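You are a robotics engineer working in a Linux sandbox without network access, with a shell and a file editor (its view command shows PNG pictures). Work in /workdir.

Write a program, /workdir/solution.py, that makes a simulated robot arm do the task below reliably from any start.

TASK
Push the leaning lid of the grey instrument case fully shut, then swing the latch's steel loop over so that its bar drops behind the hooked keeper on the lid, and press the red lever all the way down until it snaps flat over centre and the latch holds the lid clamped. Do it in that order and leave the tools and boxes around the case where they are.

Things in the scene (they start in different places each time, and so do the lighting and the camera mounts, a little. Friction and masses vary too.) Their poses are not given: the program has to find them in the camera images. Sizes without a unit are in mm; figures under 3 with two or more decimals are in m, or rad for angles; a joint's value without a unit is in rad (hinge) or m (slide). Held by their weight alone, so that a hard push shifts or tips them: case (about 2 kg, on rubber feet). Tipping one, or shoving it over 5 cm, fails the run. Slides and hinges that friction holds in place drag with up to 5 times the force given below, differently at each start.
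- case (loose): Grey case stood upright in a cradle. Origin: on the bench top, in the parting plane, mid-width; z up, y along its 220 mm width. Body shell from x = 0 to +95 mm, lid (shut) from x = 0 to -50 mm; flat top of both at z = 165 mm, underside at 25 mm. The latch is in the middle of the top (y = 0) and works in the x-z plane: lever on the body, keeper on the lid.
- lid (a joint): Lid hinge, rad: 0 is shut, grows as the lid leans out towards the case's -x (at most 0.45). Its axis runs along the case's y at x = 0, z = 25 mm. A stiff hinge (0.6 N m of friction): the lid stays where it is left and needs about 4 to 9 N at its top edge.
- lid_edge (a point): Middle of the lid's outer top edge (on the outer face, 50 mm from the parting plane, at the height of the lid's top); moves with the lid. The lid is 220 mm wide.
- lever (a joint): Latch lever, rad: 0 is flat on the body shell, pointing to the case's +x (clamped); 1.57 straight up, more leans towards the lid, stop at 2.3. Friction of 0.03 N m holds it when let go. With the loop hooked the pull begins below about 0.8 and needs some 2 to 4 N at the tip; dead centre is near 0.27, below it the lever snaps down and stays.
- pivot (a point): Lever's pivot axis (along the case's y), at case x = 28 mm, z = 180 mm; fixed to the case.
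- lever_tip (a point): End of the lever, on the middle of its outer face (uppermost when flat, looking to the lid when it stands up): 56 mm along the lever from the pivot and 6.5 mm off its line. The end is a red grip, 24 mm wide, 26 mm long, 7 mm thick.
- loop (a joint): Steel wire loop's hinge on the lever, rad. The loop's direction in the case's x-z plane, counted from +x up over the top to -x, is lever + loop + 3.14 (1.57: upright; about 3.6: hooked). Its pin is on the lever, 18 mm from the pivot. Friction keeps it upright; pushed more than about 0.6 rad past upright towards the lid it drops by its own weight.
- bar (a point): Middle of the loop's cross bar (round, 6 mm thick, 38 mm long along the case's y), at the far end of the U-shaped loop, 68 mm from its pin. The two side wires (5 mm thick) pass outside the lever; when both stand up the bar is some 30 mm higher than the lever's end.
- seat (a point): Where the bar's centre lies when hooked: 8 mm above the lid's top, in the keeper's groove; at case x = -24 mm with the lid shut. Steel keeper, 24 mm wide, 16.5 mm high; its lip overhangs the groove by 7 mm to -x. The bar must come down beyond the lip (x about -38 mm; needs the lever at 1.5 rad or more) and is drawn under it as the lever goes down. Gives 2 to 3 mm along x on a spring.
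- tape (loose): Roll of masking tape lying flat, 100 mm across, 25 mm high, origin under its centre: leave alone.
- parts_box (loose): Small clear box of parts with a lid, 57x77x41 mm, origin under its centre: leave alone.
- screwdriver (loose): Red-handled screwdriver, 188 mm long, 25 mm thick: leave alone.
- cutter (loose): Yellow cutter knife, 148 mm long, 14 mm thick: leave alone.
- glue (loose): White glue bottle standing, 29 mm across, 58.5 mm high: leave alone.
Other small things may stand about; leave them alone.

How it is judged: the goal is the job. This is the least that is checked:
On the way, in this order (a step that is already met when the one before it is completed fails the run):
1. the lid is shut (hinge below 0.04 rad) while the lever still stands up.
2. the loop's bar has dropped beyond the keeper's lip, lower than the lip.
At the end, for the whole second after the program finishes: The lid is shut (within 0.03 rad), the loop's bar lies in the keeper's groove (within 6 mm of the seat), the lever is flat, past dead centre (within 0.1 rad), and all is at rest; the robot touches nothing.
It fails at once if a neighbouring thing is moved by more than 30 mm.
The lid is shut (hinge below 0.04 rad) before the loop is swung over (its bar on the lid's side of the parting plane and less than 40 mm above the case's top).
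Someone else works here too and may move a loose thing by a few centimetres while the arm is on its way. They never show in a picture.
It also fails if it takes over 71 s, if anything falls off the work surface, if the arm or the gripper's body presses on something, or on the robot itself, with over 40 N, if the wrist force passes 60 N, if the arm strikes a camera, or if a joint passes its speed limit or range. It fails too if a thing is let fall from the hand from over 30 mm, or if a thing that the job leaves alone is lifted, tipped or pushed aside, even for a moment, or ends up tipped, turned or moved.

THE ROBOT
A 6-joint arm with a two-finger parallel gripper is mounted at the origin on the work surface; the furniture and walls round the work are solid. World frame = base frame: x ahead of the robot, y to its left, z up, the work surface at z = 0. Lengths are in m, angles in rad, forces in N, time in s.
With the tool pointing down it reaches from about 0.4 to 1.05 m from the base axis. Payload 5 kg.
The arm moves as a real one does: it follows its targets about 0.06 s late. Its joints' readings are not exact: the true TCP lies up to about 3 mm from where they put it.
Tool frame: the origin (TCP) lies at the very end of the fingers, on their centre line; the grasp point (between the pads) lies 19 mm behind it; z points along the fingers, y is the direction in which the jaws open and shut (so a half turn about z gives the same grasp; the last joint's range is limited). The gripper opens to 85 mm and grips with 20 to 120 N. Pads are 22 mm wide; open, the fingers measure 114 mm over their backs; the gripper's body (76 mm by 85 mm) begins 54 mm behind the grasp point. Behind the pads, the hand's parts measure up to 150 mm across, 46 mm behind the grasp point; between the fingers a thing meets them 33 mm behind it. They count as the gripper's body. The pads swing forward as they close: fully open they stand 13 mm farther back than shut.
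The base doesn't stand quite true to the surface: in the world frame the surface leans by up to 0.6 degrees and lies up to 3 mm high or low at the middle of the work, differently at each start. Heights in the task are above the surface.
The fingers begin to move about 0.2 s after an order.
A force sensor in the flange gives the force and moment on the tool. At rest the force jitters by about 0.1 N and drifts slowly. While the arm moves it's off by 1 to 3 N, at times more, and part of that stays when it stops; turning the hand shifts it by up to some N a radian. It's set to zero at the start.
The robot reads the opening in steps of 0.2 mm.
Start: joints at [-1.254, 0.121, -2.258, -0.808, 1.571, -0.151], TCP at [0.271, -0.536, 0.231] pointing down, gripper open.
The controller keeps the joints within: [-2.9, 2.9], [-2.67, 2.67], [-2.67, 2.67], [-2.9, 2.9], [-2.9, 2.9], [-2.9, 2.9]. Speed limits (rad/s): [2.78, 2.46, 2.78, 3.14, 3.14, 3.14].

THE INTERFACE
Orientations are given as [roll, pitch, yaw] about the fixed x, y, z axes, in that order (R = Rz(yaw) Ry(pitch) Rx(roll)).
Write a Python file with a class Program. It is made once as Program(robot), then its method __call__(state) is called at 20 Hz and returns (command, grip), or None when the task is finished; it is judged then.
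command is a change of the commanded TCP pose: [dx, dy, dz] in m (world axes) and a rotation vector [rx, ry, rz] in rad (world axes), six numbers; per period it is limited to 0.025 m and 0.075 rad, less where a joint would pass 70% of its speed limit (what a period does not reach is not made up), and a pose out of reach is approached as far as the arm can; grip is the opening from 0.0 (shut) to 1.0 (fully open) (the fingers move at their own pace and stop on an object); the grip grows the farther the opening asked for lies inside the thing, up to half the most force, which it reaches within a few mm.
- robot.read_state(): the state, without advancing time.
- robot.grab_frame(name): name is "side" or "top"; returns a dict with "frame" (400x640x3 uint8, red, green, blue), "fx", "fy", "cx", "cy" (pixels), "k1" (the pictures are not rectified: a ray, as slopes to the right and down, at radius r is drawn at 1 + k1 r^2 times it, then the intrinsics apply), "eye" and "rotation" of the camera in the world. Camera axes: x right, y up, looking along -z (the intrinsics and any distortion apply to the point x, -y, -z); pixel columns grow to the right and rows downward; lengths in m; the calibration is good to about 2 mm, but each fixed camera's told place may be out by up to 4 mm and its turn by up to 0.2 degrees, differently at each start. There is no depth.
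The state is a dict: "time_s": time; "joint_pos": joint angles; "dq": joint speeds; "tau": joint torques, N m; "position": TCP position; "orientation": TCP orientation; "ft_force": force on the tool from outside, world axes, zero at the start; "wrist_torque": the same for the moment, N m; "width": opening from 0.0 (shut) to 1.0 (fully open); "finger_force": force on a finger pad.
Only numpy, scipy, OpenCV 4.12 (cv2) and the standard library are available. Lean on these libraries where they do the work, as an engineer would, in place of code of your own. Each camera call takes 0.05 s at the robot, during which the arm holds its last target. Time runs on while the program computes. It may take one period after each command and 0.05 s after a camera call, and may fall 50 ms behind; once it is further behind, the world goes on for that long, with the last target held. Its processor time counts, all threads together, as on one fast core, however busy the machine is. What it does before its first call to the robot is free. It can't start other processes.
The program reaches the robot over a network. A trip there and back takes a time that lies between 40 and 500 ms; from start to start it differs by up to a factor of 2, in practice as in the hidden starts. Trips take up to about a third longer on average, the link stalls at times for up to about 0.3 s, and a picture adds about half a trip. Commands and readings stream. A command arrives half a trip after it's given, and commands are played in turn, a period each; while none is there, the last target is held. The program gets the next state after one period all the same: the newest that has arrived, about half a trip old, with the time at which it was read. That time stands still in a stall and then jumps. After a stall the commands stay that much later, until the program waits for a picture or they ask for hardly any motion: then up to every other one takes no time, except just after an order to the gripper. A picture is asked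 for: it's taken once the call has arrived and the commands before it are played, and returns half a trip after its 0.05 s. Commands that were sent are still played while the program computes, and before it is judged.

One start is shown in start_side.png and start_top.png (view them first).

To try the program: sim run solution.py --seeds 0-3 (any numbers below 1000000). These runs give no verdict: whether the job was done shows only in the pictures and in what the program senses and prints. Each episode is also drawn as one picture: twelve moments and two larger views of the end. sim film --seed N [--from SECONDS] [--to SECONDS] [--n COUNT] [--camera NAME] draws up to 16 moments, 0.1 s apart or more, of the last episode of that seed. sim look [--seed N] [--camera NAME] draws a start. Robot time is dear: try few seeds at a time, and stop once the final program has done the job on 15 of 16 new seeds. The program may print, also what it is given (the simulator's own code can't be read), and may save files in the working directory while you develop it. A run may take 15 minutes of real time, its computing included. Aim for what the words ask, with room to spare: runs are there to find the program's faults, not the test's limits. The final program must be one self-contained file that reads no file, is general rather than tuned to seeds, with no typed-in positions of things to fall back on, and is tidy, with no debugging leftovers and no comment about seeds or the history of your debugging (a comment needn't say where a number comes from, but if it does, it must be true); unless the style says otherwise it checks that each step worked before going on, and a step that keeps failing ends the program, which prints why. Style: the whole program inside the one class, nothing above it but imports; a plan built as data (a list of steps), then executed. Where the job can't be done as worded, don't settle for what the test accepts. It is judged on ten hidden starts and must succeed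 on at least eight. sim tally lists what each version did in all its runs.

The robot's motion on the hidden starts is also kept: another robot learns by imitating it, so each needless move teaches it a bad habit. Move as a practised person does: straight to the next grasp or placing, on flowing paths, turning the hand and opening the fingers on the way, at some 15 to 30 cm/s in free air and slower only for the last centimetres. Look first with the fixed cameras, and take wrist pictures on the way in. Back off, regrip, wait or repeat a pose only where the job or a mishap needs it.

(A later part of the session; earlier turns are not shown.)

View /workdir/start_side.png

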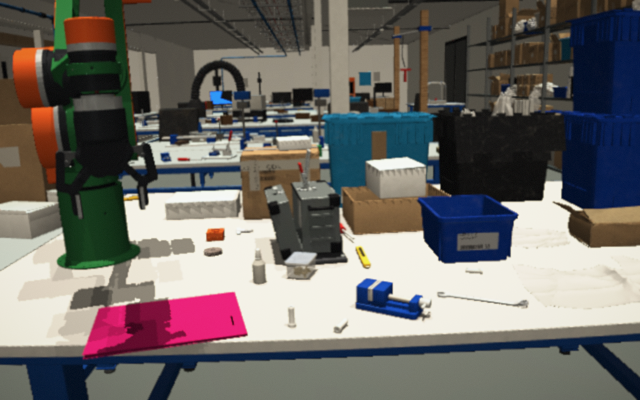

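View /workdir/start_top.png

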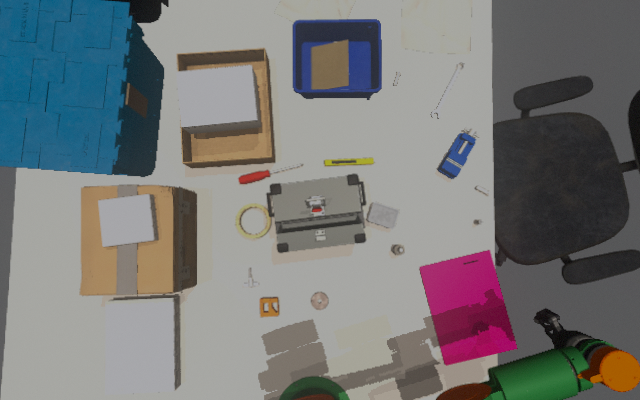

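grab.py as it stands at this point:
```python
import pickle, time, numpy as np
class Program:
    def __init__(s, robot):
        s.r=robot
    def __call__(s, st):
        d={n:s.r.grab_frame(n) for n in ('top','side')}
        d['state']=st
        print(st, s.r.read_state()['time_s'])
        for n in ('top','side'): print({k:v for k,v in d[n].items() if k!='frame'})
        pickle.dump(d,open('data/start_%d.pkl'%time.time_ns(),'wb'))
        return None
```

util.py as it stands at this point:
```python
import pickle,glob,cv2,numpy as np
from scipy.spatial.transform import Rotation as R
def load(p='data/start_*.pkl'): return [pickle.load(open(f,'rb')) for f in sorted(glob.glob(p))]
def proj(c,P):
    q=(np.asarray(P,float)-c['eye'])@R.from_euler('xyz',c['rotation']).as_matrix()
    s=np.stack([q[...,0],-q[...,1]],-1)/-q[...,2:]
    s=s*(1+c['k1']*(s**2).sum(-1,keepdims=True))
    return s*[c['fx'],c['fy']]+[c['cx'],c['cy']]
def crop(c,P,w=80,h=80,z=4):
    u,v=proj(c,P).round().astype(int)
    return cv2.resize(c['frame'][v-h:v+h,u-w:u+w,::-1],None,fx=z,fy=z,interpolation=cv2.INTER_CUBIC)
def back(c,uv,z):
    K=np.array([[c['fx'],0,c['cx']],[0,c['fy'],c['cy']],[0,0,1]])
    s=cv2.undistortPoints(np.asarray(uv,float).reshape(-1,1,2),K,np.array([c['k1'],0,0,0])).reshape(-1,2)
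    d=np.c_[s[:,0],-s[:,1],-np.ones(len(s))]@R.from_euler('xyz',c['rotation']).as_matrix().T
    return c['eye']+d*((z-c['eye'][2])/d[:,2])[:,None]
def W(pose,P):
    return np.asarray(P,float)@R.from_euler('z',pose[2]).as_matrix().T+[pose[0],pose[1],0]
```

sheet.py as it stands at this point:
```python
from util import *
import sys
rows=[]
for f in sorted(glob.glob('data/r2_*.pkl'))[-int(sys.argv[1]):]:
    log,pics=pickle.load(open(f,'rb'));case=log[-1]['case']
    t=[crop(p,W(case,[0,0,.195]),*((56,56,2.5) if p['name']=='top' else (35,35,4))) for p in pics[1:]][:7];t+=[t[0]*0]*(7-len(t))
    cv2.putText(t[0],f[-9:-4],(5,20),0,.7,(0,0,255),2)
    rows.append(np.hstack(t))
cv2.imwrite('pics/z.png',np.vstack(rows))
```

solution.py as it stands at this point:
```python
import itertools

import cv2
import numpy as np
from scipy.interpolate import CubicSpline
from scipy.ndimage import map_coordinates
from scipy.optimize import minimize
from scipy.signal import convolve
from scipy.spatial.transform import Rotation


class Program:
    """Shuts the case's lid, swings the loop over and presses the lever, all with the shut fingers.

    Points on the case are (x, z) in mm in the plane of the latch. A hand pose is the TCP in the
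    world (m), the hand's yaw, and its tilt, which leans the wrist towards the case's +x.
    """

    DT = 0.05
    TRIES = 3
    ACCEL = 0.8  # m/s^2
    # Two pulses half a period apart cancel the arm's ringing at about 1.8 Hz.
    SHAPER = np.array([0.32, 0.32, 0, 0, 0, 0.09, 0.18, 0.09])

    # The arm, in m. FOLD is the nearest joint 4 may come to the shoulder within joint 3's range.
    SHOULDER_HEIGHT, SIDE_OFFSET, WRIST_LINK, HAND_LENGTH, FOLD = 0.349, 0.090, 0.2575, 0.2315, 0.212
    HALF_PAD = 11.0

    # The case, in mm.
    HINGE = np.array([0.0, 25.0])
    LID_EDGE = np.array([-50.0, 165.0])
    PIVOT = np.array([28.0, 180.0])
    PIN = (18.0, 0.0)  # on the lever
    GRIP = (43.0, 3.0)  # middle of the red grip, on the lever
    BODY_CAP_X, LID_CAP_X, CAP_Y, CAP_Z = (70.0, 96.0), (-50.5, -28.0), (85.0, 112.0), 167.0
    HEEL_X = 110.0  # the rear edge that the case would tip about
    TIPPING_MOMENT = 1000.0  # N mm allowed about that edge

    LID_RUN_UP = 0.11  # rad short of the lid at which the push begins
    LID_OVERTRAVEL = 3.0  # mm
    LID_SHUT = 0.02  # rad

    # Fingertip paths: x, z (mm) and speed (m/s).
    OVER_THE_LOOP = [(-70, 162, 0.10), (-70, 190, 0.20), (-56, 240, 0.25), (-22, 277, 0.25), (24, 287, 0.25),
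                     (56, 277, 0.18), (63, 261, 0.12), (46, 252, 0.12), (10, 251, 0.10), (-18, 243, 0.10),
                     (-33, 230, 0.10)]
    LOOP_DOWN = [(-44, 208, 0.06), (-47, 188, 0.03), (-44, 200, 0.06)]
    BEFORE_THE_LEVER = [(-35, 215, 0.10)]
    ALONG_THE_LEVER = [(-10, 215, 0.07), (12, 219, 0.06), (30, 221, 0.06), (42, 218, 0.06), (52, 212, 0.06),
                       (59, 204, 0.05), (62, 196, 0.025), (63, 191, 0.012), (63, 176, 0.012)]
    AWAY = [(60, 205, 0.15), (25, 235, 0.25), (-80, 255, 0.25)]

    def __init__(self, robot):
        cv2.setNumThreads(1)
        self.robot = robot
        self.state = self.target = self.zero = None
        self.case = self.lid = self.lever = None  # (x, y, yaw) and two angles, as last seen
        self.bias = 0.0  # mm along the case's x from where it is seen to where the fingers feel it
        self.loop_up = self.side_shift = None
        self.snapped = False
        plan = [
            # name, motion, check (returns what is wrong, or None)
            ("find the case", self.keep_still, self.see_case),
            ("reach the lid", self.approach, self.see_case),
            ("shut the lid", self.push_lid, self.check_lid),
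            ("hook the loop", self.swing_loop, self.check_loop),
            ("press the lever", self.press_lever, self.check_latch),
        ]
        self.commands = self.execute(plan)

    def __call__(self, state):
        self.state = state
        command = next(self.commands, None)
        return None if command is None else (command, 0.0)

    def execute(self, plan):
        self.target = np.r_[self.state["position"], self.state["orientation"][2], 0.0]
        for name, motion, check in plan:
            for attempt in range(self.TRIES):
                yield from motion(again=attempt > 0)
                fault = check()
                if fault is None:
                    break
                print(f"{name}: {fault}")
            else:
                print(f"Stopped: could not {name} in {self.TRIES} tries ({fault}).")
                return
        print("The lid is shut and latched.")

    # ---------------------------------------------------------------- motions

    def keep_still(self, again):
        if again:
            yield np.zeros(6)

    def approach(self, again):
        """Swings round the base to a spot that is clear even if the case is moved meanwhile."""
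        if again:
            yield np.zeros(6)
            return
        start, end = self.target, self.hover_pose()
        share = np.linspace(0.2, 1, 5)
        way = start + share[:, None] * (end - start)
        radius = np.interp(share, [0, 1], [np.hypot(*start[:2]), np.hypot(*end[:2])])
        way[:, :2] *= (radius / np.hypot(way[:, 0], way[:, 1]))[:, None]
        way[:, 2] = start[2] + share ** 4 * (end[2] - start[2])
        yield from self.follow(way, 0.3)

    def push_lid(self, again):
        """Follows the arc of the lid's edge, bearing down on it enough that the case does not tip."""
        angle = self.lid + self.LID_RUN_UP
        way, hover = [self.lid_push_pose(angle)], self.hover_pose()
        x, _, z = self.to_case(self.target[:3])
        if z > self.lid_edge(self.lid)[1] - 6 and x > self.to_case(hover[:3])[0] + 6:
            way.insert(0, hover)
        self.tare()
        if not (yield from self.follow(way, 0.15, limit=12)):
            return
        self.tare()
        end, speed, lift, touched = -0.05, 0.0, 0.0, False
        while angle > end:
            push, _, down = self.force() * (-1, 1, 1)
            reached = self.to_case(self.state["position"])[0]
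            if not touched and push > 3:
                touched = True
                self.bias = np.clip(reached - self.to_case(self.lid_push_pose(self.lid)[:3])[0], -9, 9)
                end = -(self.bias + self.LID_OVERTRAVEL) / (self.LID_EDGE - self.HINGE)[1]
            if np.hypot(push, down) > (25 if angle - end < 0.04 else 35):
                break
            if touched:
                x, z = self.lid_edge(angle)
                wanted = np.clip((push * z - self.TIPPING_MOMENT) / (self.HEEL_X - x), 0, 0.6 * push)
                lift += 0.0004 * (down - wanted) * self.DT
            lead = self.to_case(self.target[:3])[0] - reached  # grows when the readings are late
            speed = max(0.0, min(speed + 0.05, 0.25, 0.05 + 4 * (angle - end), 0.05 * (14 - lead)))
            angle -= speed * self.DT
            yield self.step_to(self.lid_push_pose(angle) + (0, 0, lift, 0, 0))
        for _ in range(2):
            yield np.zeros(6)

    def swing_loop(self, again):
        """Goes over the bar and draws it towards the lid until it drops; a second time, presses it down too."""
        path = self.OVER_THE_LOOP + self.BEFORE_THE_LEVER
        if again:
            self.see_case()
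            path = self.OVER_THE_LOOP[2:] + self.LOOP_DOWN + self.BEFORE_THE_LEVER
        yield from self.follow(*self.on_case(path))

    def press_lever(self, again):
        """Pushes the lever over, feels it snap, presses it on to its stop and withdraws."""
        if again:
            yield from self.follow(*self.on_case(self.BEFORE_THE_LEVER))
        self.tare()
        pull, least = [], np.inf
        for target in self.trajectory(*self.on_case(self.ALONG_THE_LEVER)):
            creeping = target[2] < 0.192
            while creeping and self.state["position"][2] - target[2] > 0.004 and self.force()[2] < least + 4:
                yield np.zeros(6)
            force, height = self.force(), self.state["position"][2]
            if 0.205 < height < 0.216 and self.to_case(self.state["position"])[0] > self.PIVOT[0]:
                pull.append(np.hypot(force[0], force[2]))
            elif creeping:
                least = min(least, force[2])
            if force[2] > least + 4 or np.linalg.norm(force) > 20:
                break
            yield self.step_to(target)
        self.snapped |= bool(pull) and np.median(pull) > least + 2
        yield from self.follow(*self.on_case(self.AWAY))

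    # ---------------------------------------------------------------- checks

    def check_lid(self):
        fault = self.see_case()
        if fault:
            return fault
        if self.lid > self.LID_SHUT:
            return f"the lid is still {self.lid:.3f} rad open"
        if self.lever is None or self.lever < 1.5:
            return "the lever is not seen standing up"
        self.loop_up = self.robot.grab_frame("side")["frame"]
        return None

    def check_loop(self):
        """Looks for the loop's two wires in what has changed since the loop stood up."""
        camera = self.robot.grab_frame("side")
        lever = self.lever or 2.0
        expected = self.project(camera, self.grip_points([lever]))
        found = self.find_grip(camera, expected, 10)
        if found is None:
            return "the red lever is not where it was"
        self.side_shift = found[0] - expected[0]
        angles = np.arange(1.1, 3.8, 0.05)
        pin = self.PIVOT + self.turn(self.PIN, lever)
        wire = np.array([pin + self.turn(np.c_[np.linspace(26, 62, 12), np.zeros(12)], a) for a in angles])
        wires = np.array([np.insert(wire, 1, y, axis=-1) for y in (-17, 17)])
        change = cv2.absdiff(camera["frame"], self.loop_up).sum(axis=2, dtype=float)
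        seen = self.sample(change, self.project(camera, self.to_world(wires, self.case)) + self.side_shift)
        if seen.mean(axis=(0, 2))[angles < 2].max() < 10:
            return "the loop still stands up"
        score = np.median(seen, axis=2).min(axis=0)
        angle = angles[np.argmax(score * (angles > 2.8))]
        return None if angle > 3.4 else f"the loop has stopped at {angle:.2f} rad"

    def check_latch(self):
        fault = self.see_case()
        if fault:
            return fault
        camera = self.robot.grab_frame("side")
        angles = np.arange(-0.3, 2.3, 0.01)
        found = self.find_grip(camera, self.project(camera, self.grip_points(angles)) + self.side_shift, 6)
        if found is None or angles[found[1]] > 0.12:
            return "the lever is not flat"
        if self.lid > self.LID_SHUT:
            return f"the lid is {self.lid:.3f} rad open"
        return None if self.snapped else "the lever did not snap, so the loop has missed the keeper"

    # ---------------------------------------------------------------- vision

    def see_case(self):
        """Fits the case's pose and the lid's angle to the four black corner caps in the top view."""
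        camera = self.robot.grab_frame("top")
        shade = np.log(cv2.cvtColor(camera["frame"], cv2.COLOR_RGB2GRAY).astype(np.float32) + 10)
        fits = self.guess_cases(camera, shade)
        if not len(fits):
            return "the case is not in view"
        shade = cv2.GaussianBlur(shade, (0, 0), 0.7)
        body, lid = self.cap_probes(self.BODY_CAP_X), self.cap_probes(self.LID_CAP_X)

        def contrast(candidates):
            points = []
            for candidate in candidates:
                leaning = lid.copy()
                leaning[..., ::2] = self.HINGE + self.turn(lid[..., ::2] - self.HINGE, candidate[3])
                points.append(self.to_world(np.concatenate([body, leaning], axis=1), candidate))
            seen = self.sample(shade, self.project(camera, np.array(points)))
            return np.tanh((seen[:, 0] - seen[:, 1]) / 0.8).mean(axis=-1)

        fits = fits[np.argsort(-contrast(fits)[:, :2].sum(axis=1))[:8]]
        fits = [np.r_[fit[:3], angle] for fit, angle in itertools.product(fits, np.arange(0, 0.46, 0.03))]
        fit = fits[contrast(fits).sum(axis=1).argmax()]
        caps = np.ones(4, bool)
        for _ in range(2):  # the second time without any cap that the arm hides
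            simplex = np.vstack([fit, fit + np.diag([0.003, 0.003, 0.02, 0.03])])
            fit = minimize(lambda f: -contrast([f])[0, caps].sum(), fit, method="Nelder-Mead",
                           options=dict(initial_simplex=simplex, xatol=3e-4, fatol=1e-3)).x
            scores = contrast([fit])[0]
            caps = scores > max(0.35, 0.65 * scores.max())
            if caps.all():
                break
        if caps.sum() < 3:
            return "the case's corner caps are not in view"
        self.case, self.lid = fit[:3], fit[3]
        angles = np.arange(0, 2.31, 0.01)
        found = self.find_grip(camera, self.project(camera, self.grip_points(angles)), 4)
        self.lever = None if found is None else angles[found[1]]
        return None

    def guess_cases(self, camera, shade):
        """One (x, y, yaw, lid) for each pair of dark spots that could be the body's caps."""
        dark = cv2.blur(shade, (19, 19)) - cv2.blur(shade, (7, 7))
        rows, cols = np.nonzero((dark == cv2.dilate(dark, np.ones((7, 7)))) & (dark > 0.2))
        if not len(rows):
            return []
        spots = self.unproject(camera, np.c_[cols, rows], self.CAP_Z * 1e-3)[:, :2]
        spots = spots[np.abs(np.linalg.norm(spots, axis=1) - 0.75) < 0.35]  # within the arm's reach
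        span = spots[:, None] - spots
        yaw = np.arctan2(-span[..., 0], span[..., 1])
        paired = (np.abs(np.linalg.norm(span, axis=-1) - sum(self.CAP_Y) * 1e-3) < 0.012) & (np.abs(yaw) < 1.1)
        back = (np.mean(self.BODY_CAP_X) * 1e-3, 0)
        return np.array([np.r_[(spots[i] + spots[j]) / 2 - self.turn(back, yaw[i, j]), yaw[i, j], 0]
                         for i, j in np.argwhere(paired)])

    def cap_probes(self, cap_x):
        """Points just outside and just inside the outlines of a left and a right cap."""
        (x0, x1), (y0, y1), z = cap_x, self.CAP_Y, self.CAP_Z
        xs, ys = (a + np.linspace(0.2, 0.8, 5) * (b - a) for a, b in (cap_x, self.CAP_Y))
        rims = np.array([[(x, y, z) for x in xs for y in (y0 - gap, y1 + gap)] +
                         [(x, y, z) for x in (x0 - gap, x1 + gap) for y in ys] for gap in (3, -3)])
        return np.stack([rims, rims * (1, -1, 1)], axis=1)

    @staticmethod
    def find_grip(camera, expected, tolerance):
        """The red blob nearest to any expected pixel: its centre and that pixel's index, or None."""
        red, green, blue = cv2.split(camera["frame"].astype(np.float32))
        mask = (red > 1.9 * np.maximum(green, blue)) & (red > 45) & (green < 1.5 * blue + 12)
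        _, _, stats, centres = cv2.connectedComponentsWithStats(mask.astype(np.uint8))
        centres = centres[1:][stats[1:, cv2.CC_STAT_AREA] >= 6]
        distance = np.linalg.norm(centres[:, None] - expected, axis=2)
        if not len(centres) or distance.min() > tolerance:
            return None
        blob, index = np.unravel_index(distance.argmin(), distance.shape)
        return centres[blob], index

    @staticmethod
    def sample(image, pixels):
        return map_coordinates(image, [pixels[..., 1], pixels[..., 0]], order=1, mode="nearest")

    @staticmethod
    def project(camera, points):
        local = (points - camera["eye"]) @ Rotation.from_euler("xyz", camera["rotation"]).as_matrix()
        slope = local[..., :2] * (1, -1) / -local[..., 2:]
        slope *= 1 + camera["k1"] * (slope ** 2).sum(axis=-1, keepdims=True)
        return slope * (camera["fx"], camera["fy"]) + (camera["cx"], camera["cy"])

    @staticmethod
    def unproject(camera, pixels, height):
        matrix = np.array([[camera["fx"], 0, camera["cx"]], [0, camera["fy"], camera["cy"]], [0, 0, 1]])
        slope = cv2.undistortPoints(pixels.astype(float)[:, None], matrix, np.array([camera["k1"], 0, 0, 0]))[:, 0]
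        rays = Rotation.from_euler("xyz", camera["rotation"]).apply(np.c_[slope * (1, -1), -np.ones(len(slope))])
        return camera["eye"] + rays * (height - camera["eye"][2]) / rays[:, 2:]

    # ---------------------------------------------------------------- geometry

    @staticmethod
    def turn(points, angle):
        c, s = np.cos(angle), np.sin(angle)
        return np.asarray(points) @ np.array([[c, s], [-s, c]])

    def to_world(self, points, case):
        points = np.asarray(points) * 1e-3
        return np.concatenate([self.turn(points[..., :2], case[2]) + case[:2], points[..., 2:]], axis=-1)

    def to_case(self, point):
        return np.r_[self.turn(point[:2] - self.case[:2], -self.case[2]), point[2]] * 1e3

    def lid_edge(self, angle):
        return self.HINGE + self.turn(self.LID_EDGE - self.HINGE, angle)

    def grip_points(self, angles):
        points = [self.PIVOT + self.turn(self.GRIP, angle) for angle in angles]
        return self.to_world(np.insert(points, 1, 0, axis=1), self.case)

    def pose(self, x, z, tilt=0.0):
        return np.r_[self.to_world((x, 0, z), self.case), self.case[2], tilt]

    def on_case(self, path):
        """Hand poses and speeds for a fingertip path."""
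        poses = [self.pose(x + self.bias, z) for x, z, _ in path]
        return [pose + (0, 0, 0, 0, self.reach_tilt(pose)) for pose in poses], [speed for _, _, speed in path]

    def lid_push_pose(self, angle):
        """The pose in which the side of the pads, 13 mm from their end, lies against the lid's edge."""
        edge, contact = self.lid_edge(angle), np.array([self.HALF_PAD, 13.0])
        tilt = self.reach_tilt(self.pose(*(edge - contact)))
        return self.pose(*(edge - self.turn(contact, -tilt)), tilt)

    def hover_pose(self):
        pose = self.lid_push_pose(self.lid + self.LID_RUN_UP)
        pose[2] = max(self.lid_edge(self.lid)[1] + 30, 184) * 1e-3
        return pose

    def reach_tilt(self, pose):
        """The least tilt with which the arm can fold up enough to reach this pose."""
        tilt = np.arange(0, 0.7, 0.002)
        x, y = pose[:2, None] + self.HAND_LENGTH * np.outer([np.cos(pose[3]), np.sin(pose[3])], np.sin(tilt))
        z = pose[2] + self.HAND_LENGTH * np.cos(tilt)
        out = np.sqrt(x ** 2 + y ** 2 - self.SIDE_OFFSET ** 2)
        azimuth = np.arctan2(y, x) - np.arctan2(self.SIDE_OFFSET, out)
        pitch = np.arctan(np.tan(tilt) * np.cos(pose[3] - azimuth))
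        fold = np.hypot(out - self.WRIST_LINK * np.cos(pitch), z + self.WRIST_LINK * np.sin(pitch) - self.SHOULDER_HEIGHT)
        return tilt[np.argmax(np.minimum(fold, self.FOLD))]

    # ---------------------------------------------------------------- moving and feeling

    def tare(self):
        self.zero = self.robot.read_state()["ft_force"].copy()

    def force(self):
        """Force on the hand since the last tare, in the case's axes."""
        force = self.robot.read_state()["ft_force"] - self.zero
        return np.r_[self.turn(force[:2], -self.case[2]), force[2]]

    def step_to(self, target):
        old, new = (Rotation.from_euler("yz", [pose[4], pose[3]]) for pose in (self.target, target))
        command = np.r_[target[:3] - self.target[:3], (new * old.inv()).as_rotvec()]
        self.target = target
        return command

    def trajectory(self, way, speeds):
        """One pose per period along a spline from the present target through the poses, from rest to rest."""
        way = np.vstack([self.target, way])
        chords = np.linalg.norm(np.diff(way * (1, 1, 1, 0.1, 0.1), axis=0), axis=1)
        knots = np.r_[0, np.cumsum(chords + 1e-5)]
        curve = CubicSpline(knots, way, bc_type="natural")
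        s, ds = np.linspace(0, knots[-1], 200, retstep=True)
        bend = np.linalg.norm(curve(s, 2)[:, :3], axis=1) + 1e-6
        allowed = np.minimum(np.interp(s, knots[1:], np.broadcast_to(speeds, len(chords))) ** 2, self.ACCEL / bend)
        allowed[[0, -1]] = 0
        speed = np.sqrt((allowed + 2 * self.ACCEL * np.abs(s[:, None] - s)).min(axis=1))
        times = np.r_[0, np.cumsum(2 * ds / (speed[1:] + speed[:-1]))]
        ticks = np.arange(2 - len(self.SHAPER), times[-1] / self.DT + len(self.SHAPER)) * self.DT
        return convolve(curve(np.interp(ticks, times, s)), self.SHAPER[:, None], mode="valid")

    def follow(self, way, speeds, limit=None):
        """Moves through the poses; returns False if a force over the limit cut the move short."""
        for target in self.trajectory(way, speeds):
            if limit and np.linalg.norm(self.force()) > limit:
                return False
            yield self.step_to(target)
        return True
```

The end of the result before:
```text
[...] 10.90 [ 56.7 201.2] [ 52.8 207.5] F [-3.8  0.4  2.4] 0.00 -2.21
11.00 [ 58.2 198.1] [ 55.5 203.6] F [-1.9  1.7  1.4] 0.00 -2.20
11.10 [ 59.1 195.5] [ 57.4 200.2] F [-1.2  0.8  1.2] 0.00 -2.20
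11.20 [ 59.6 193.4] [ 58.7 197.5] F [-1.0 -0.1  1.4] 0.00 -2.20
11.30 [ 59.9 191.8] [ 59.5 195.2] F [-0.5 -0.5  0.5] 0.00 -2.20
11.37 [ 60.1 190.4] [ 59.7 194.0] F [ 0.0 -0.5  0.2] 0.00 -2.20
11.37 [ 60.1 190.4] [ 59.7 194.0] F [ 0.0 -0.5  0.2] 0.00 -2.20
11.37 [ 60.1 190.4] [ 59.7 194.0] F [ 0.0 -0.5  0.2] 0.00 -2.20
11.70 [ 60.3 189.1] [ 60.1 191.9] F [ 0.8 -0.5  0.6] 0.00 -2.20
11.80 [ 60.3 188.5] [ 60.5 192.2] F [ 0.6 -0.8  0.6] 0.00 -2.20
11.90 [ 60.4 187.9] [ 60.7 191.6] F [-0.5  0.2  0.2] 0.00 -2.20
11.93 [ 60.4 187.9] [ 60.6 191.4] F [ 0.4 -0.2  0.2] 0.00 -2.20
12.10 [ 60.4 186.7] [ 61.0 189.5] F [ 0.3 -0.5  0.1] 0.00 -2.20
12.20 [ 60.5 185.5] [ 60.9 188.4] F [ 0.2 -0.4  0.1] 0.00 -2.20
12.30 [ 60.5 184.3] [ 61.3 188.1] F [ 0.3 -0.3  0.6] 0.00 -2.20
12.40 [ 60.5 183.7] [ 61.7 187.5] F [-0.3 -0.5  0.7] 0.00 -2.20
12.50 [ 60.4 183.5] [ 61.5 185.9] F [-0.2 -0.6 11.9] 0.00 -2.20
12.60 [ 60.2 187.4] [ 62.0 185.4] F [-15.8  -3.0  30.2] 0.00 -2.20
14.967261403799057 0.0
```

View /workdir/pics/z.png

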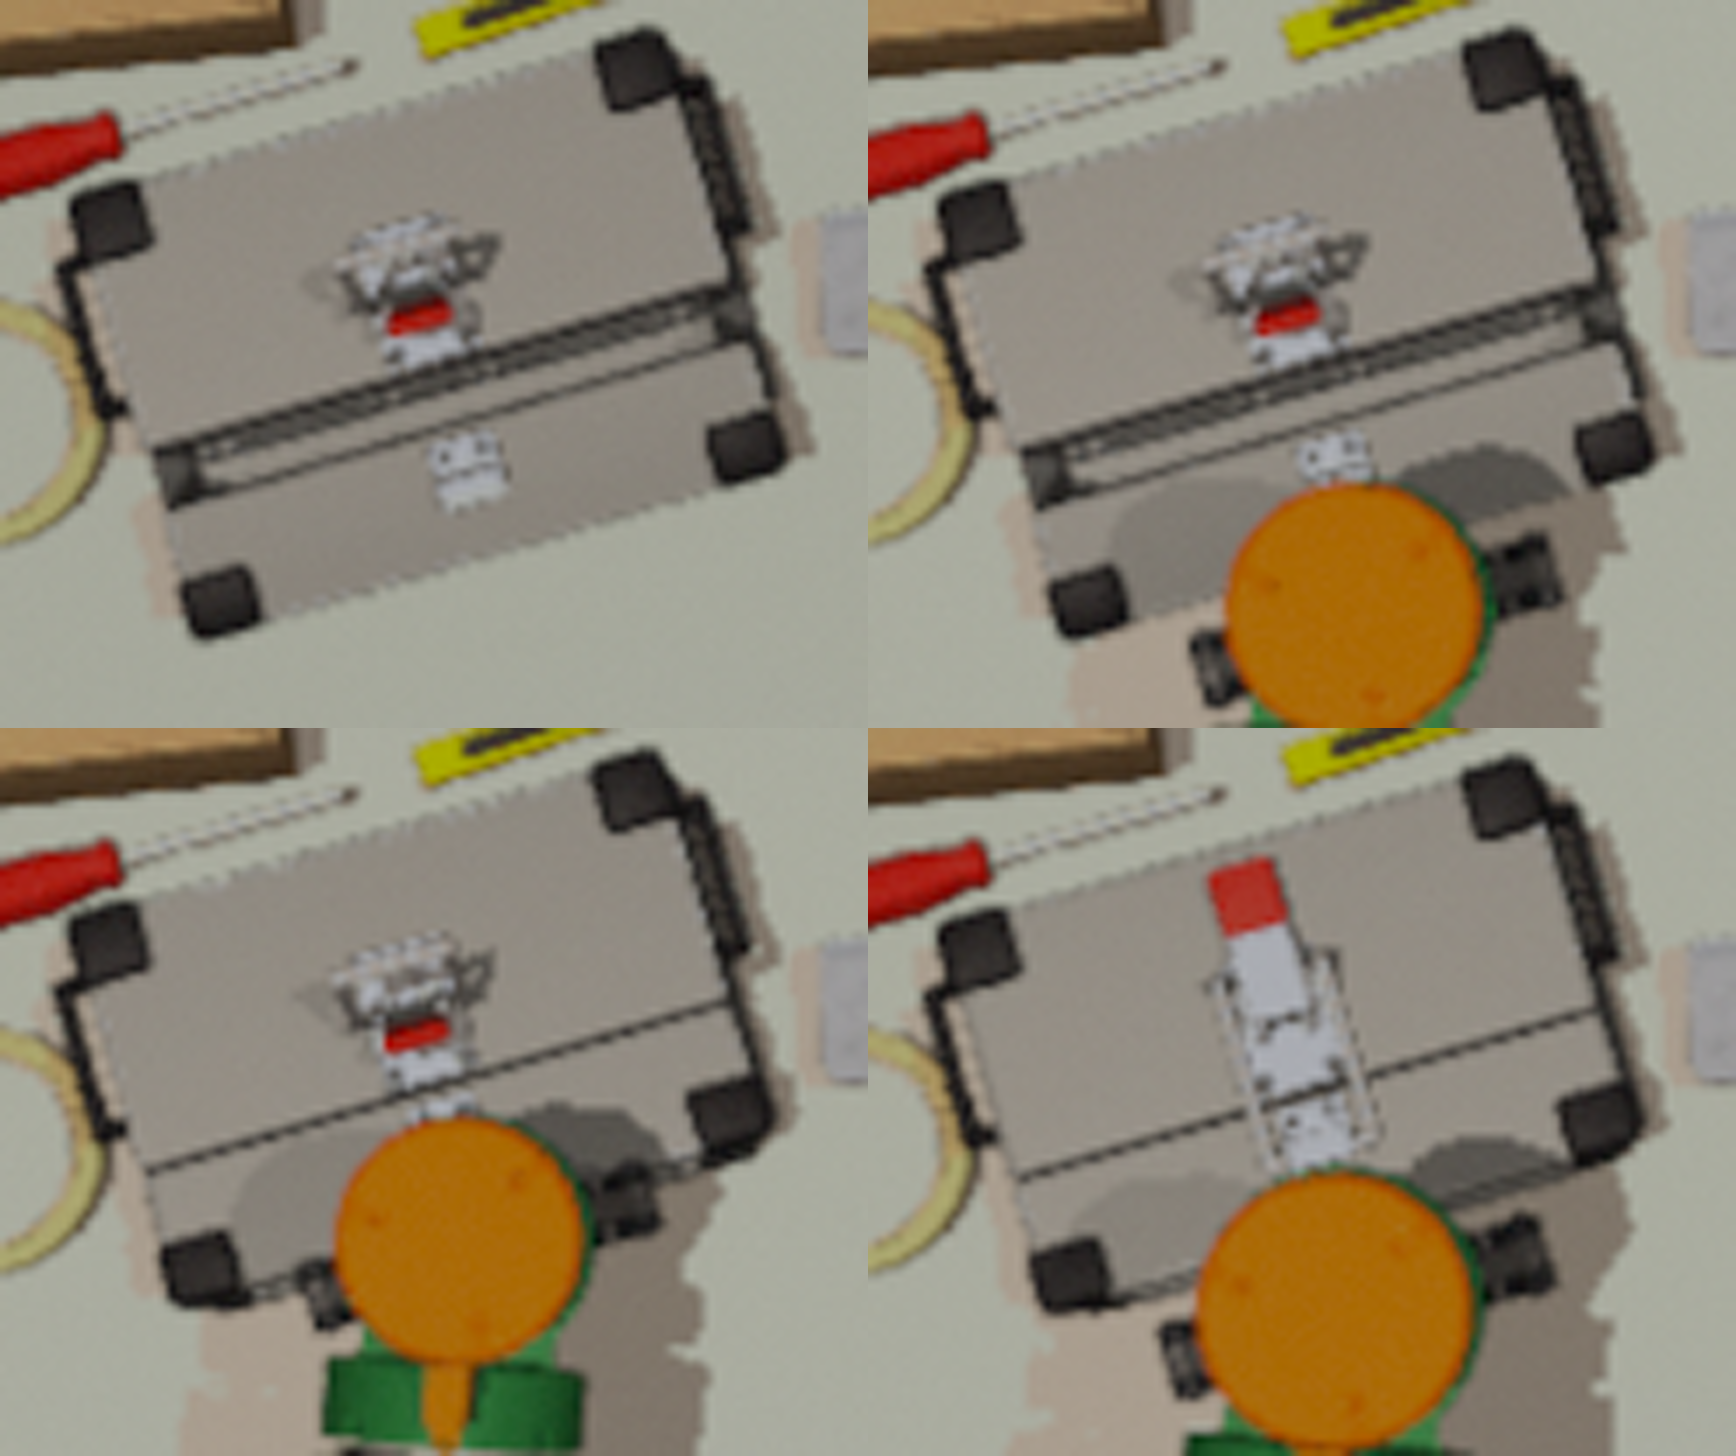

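```bash
cd /workdir; python3 - <<'E'
s=open('solution.py').read()
a=s.index("        self.tare()\n        if not (yield from self.follow(way, 0.15");b=s.index("    def swing_loop")
s=s[:a]+'''        self.tare()
        for target in self.trajectory(way, 0.15):
            if self.force()[2] > 10:  # landed on the lid: the case has been moved
                return
            yield self.step_to(target)
        self.tare()
        end, speed, lift, touched = -0.05, 0.0, 0.0, False
        for _ in range(round(self.LID_TIME / self.DT)):
            push, _, down = self.force() * (-1, 1, 1)
            load = np.hypot(push, down)
            reached = self.to_case(self.state["position"])[0]
            if not touched and push > 3:
                touched = True
                self.bias = np.clip(reached - self.to_case(self.lid_push_pose(self.lid)[:3])[0], -9, 9)
                end = -(self.bias + self.LID_OVERTRAVEL) / (self.LID_EDGE - self.HINGE)[1]
            if angle <= end or load > (28 if angle - end < 0.02 else 45):
                break
            if touched:
                x, z = self.lid_edge(angle)
                wanted = np.clip((push * z - self.TIPPING_MOMENT) / (self.HEEL_X - x), 0, 0.4 * min(push, 16))
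                lift += 0.0004 * (down - wanted) * self.DT
            lead = self.to_case(self.target[:3])[0] - reached  # grows when the readings are late
            speed = max(0.0, min(speed + 0.05, 0.25, 0.05 + 4 * (angle - end), 0.05 * (14 - lead), 0.02 * (36 - load)))
            angle -= speed * self.DT
            yield self.step_to(self.lid_push_pose(angle) + (0, 0, lift, 0, 0))
        for ease in (0, 0, 0.012, 0.028, 0.04):  # lets the arm arrive, then takes the load off the lid
            yield self.step_to(self.lid_push_pose(angle + ease) + (0, 0, lift, 0, 0))

'''+s[b:]
s=s.replace("    LID_SHUT = 0.02  # rad\n","    LID_SHUT = 0.02  # rad\n    LID_TIME = 8.0  # s allowed for one push\n")
a=s.index("    def follow")
s=s[:a]+'''    def follow(self, way, speeds):
        for target in self.trajectory(way, speeds):
            yield self.step_to(target)
'''
s=s.replace("(63, 191, 0.012), (63, 176, 0.012)","(63, 191, 0.009), (63, 176, 0.009)")
s=s.replace('''            while creeping and self.state["position"][2] - target[2] > 0.004 and self.force()[2] < least + 4:
                yield np.zeros(6)
''','''            for _ in range(8 if creeping else 0):  # the stop is hard, so stay close to the readings
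                if self.state["position"][2] - target[2] < 0.003 or self.force()[2] > least + 4:
                    break
                yield np.zeros(6)
''')
s=s.replace("(-70, 162, 0.10), (-70, 190, 0.20)","(-70, 165, 0.15), (-70, 195, 0.25)")
open('solution.py','w').write(s)
E
sed -i '/print/d' grab.py; sim run grab.py --seeds 100-123 | tail -1
cat > a4.py <<'E'
from util import *
import solution,time
np.set_printoptions(suppress=True,linewidth=250,precision=3)
class Rb:
    def grab_frame(s,n):return s.d[n]
src=open('solution.py').read().replace("        if caps.sum() < 3:","        self.scores=scores\n        if caps.sum() < 3:");ns={};exec(src,ns)
r=Rb();T=[]
for d in load():
    r.d=d;p=ns['Program'](r);t=time.time();f=p.see_case();t=time.time()-t
    out=[]
    for n in('top','side'):
        e=p.project(d[n],p.grip_points([p.lever or 2]));g=p.find_grip(d[n],e,10)
        if g is None: out.append(None);continue
        u,v=g[0].round().astype(int);w=d[n]['frame'][v-5:v+6,u-5:u+6].astype(float).reshape(-1,3);q=np.sort(w[:,0]/np.maximum(1,w[:,1:].max(1)))
        out.append((round(np.linalg.norm(g[0]-e[0]),1).item(),q[-10].round(1).item()))
    print(f,p.case,'%.3f'%p.lid,p.lever and round(p.lever,2),p.scores.round(2),out,'%.3f'%t,'tilt %.2f'%p.hover_pose()[4])
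    T.append(crop(d['top'],W(p.case,[0,0,.165]),60,60,2))
cv2.imwrite('pics/z.png',np.vstack([np.hstack(T[i:i+8]) for i in range(8,32,8)]))
E
python3 a4.py
```

View /workdir/pics/z.png

```text
24 run
None [ 0.558 -0.073 -0.367] 0.207 2.12 [0.82 0.81 0.84 0.85] [(0.1, 10.0), (3.3, 4.5)] 0.041 tilt 0.06
None [0.572 0.055 0.402] 0.338 2.01 [0.86 0.86 0.83 0.87] [(0.1, 8.5), (2.6, 5.0)] 0.035 tilt 0.06
None [ 0.54  -0.088  0.075] 0.319 1.99 [0.67 0.76 0.83 0.83] [(0.1, 8.6), (1.7, 4.0)] 0.033 tilt 0.16
None [ 0.608 -0.108  0.382] 0.151 2.05 [0.78 0.83 0.84 0.83] [(0.7, 8.6), (1.7, 5.4)] 0.032 tilt 0.00
None [0.536 0.003 0.001] 0.331 1.89 [0.74 0.79 0.87 0.86] [(0.3, 8.1), (2.1, 4.1)] 0.034 tilt 0.21
None [ 0.549 -0.029  0.392] 0.253 2.07 [0.82 0.83 0.85 0.85] [(0.2, 10.9), (2.7, 3.5)] 0.034 tilt 0.10
None [ 0.575 -0.036 -0.438] 0.219 1.87 [0.8  0.8  0.84 0.83] [(0.3, 7.4), (3.0, 4.0)] 0.041 tilt 0.00
None [0.551 0.058 0.336] 0.217 1.79 [0.67 0.56 0.63 0.62] [(0.2, 3.1), (2.2, 4.8)] 0.031 tilt 0.10
None [ 0.558 -0.079  0.324] 0.178 1.91 [0.72 0.8  0.81 0.84] [(0.5, 9.5), (3.7, 5.7)] 0.035 tilt 0.00
None [ 0.597 -0.082  0.411] 0.294 1.77 [0.72 0.82 0.83 0.84] [(0.3, 7.9), (1.6, 6.2)] 0.032 tilt 0.00
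None [ 0.576 -0.025  0.433] 0.341 2.15 [0.66 0.66 0.66 0.61] [(0.3, 3.4), (2.7, 2.7)] 0.027 tilt 0.01
None [ 0.559 -0.115 -0.001] 0.199 1.98 [0.48 0.5  0.52 0.51] [(0.5, 2.8), (0.4, 4.2)] 0.024 tilt 0.02
None [ 0.538 -0.035  0.317] 0.311 1.78 [0.82 0.82 0.85 0.86] [(0.1, 5.8), (1.6, 5.0)] 0.030 tilt 0.18
None [ 0.585 -0.041  0.212] 0.288 2.13 [0.8  0.85 0.87 0.86] [(0.1, 11.4), (1.5, 4.7)] 0.036 tilt 0.00
None [0.557 0.002 0.209] 0.323 1.76 [0.79 0.8  0.86 0.84] [(0.4, 5.0), (0.6, 4.6)] 0.031 tilt 0.13
None [ 0.605 -0.125 -0.035] 0.158 1.75 [0.82 0.84 0.85 0.86] [(0.9, 6.6), (1.8, 3.2)] 0.029 tilt 0.00
None [ 0.544 -0.003  0.053] 0.156 1.98 [0.83 0.82 0.85 0.84] [(0.2, 11.0), (3.4, 3.4)] 0.039 tilt 0.11
None [ 0.592 -0.073  0.007] 0.294 1.75 [0.7  0.78 0.83 0.82] [(0.3, 6.3), (3.2, 3.7)] 0.033 tilt 0.00
None [ 0.547 -0.099  0.14 ] 0.329 2.11 [0.73 0.82 0.83 0.79] [(0.2, 8.0), (3.7, 3.8)] 0.025 tilt 0.13
None [ 0.581 -0.103  0.07 ] 0.170 2.14 [0.79 0.88 0.88 0.85] [(0.4, 9.6), (3.1, 3.7)] 0.032 tilt 0.00
None [ 0.957 -0.051  0.014] 0.290 None [0.37 0.4  0.26 0.39] [None, None] 0.034 tilt 0.00
Traceback (most recent call last):
  File "/workdir/a4.py", line 17, in <module>
    T.append(crop(d['top'],W(p.case,[0,0,.165]),60,60,2))
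             ~~~~^^^^^^^^^^^^^^^^^^^^^^^^^^^^^^^^^^^^^^^
  File "/workdir/util.py", line 11, in crop
    return cv2.resize(c['frame'][v-h:v+h,u-w:u+w,::-1],None,fx=z,fy=z,interpolation=cv2.INTER_CUBIC)
           ~~~~~~~~~~^^^^^^^^^^^^^^^^^^^^^^^^^^^^^^^^^^^^^^^^^^^^^^^^^^^^^^^^^^^^^^^^^^^^^^^^^^^^^^^
cv2.error: OpenCV(4.12.0) /io/opencv/modules/imgproc/src/resize.cpp:4208: error: (-215:Assertion failed) !ssize.empty() in function 'resize'
```

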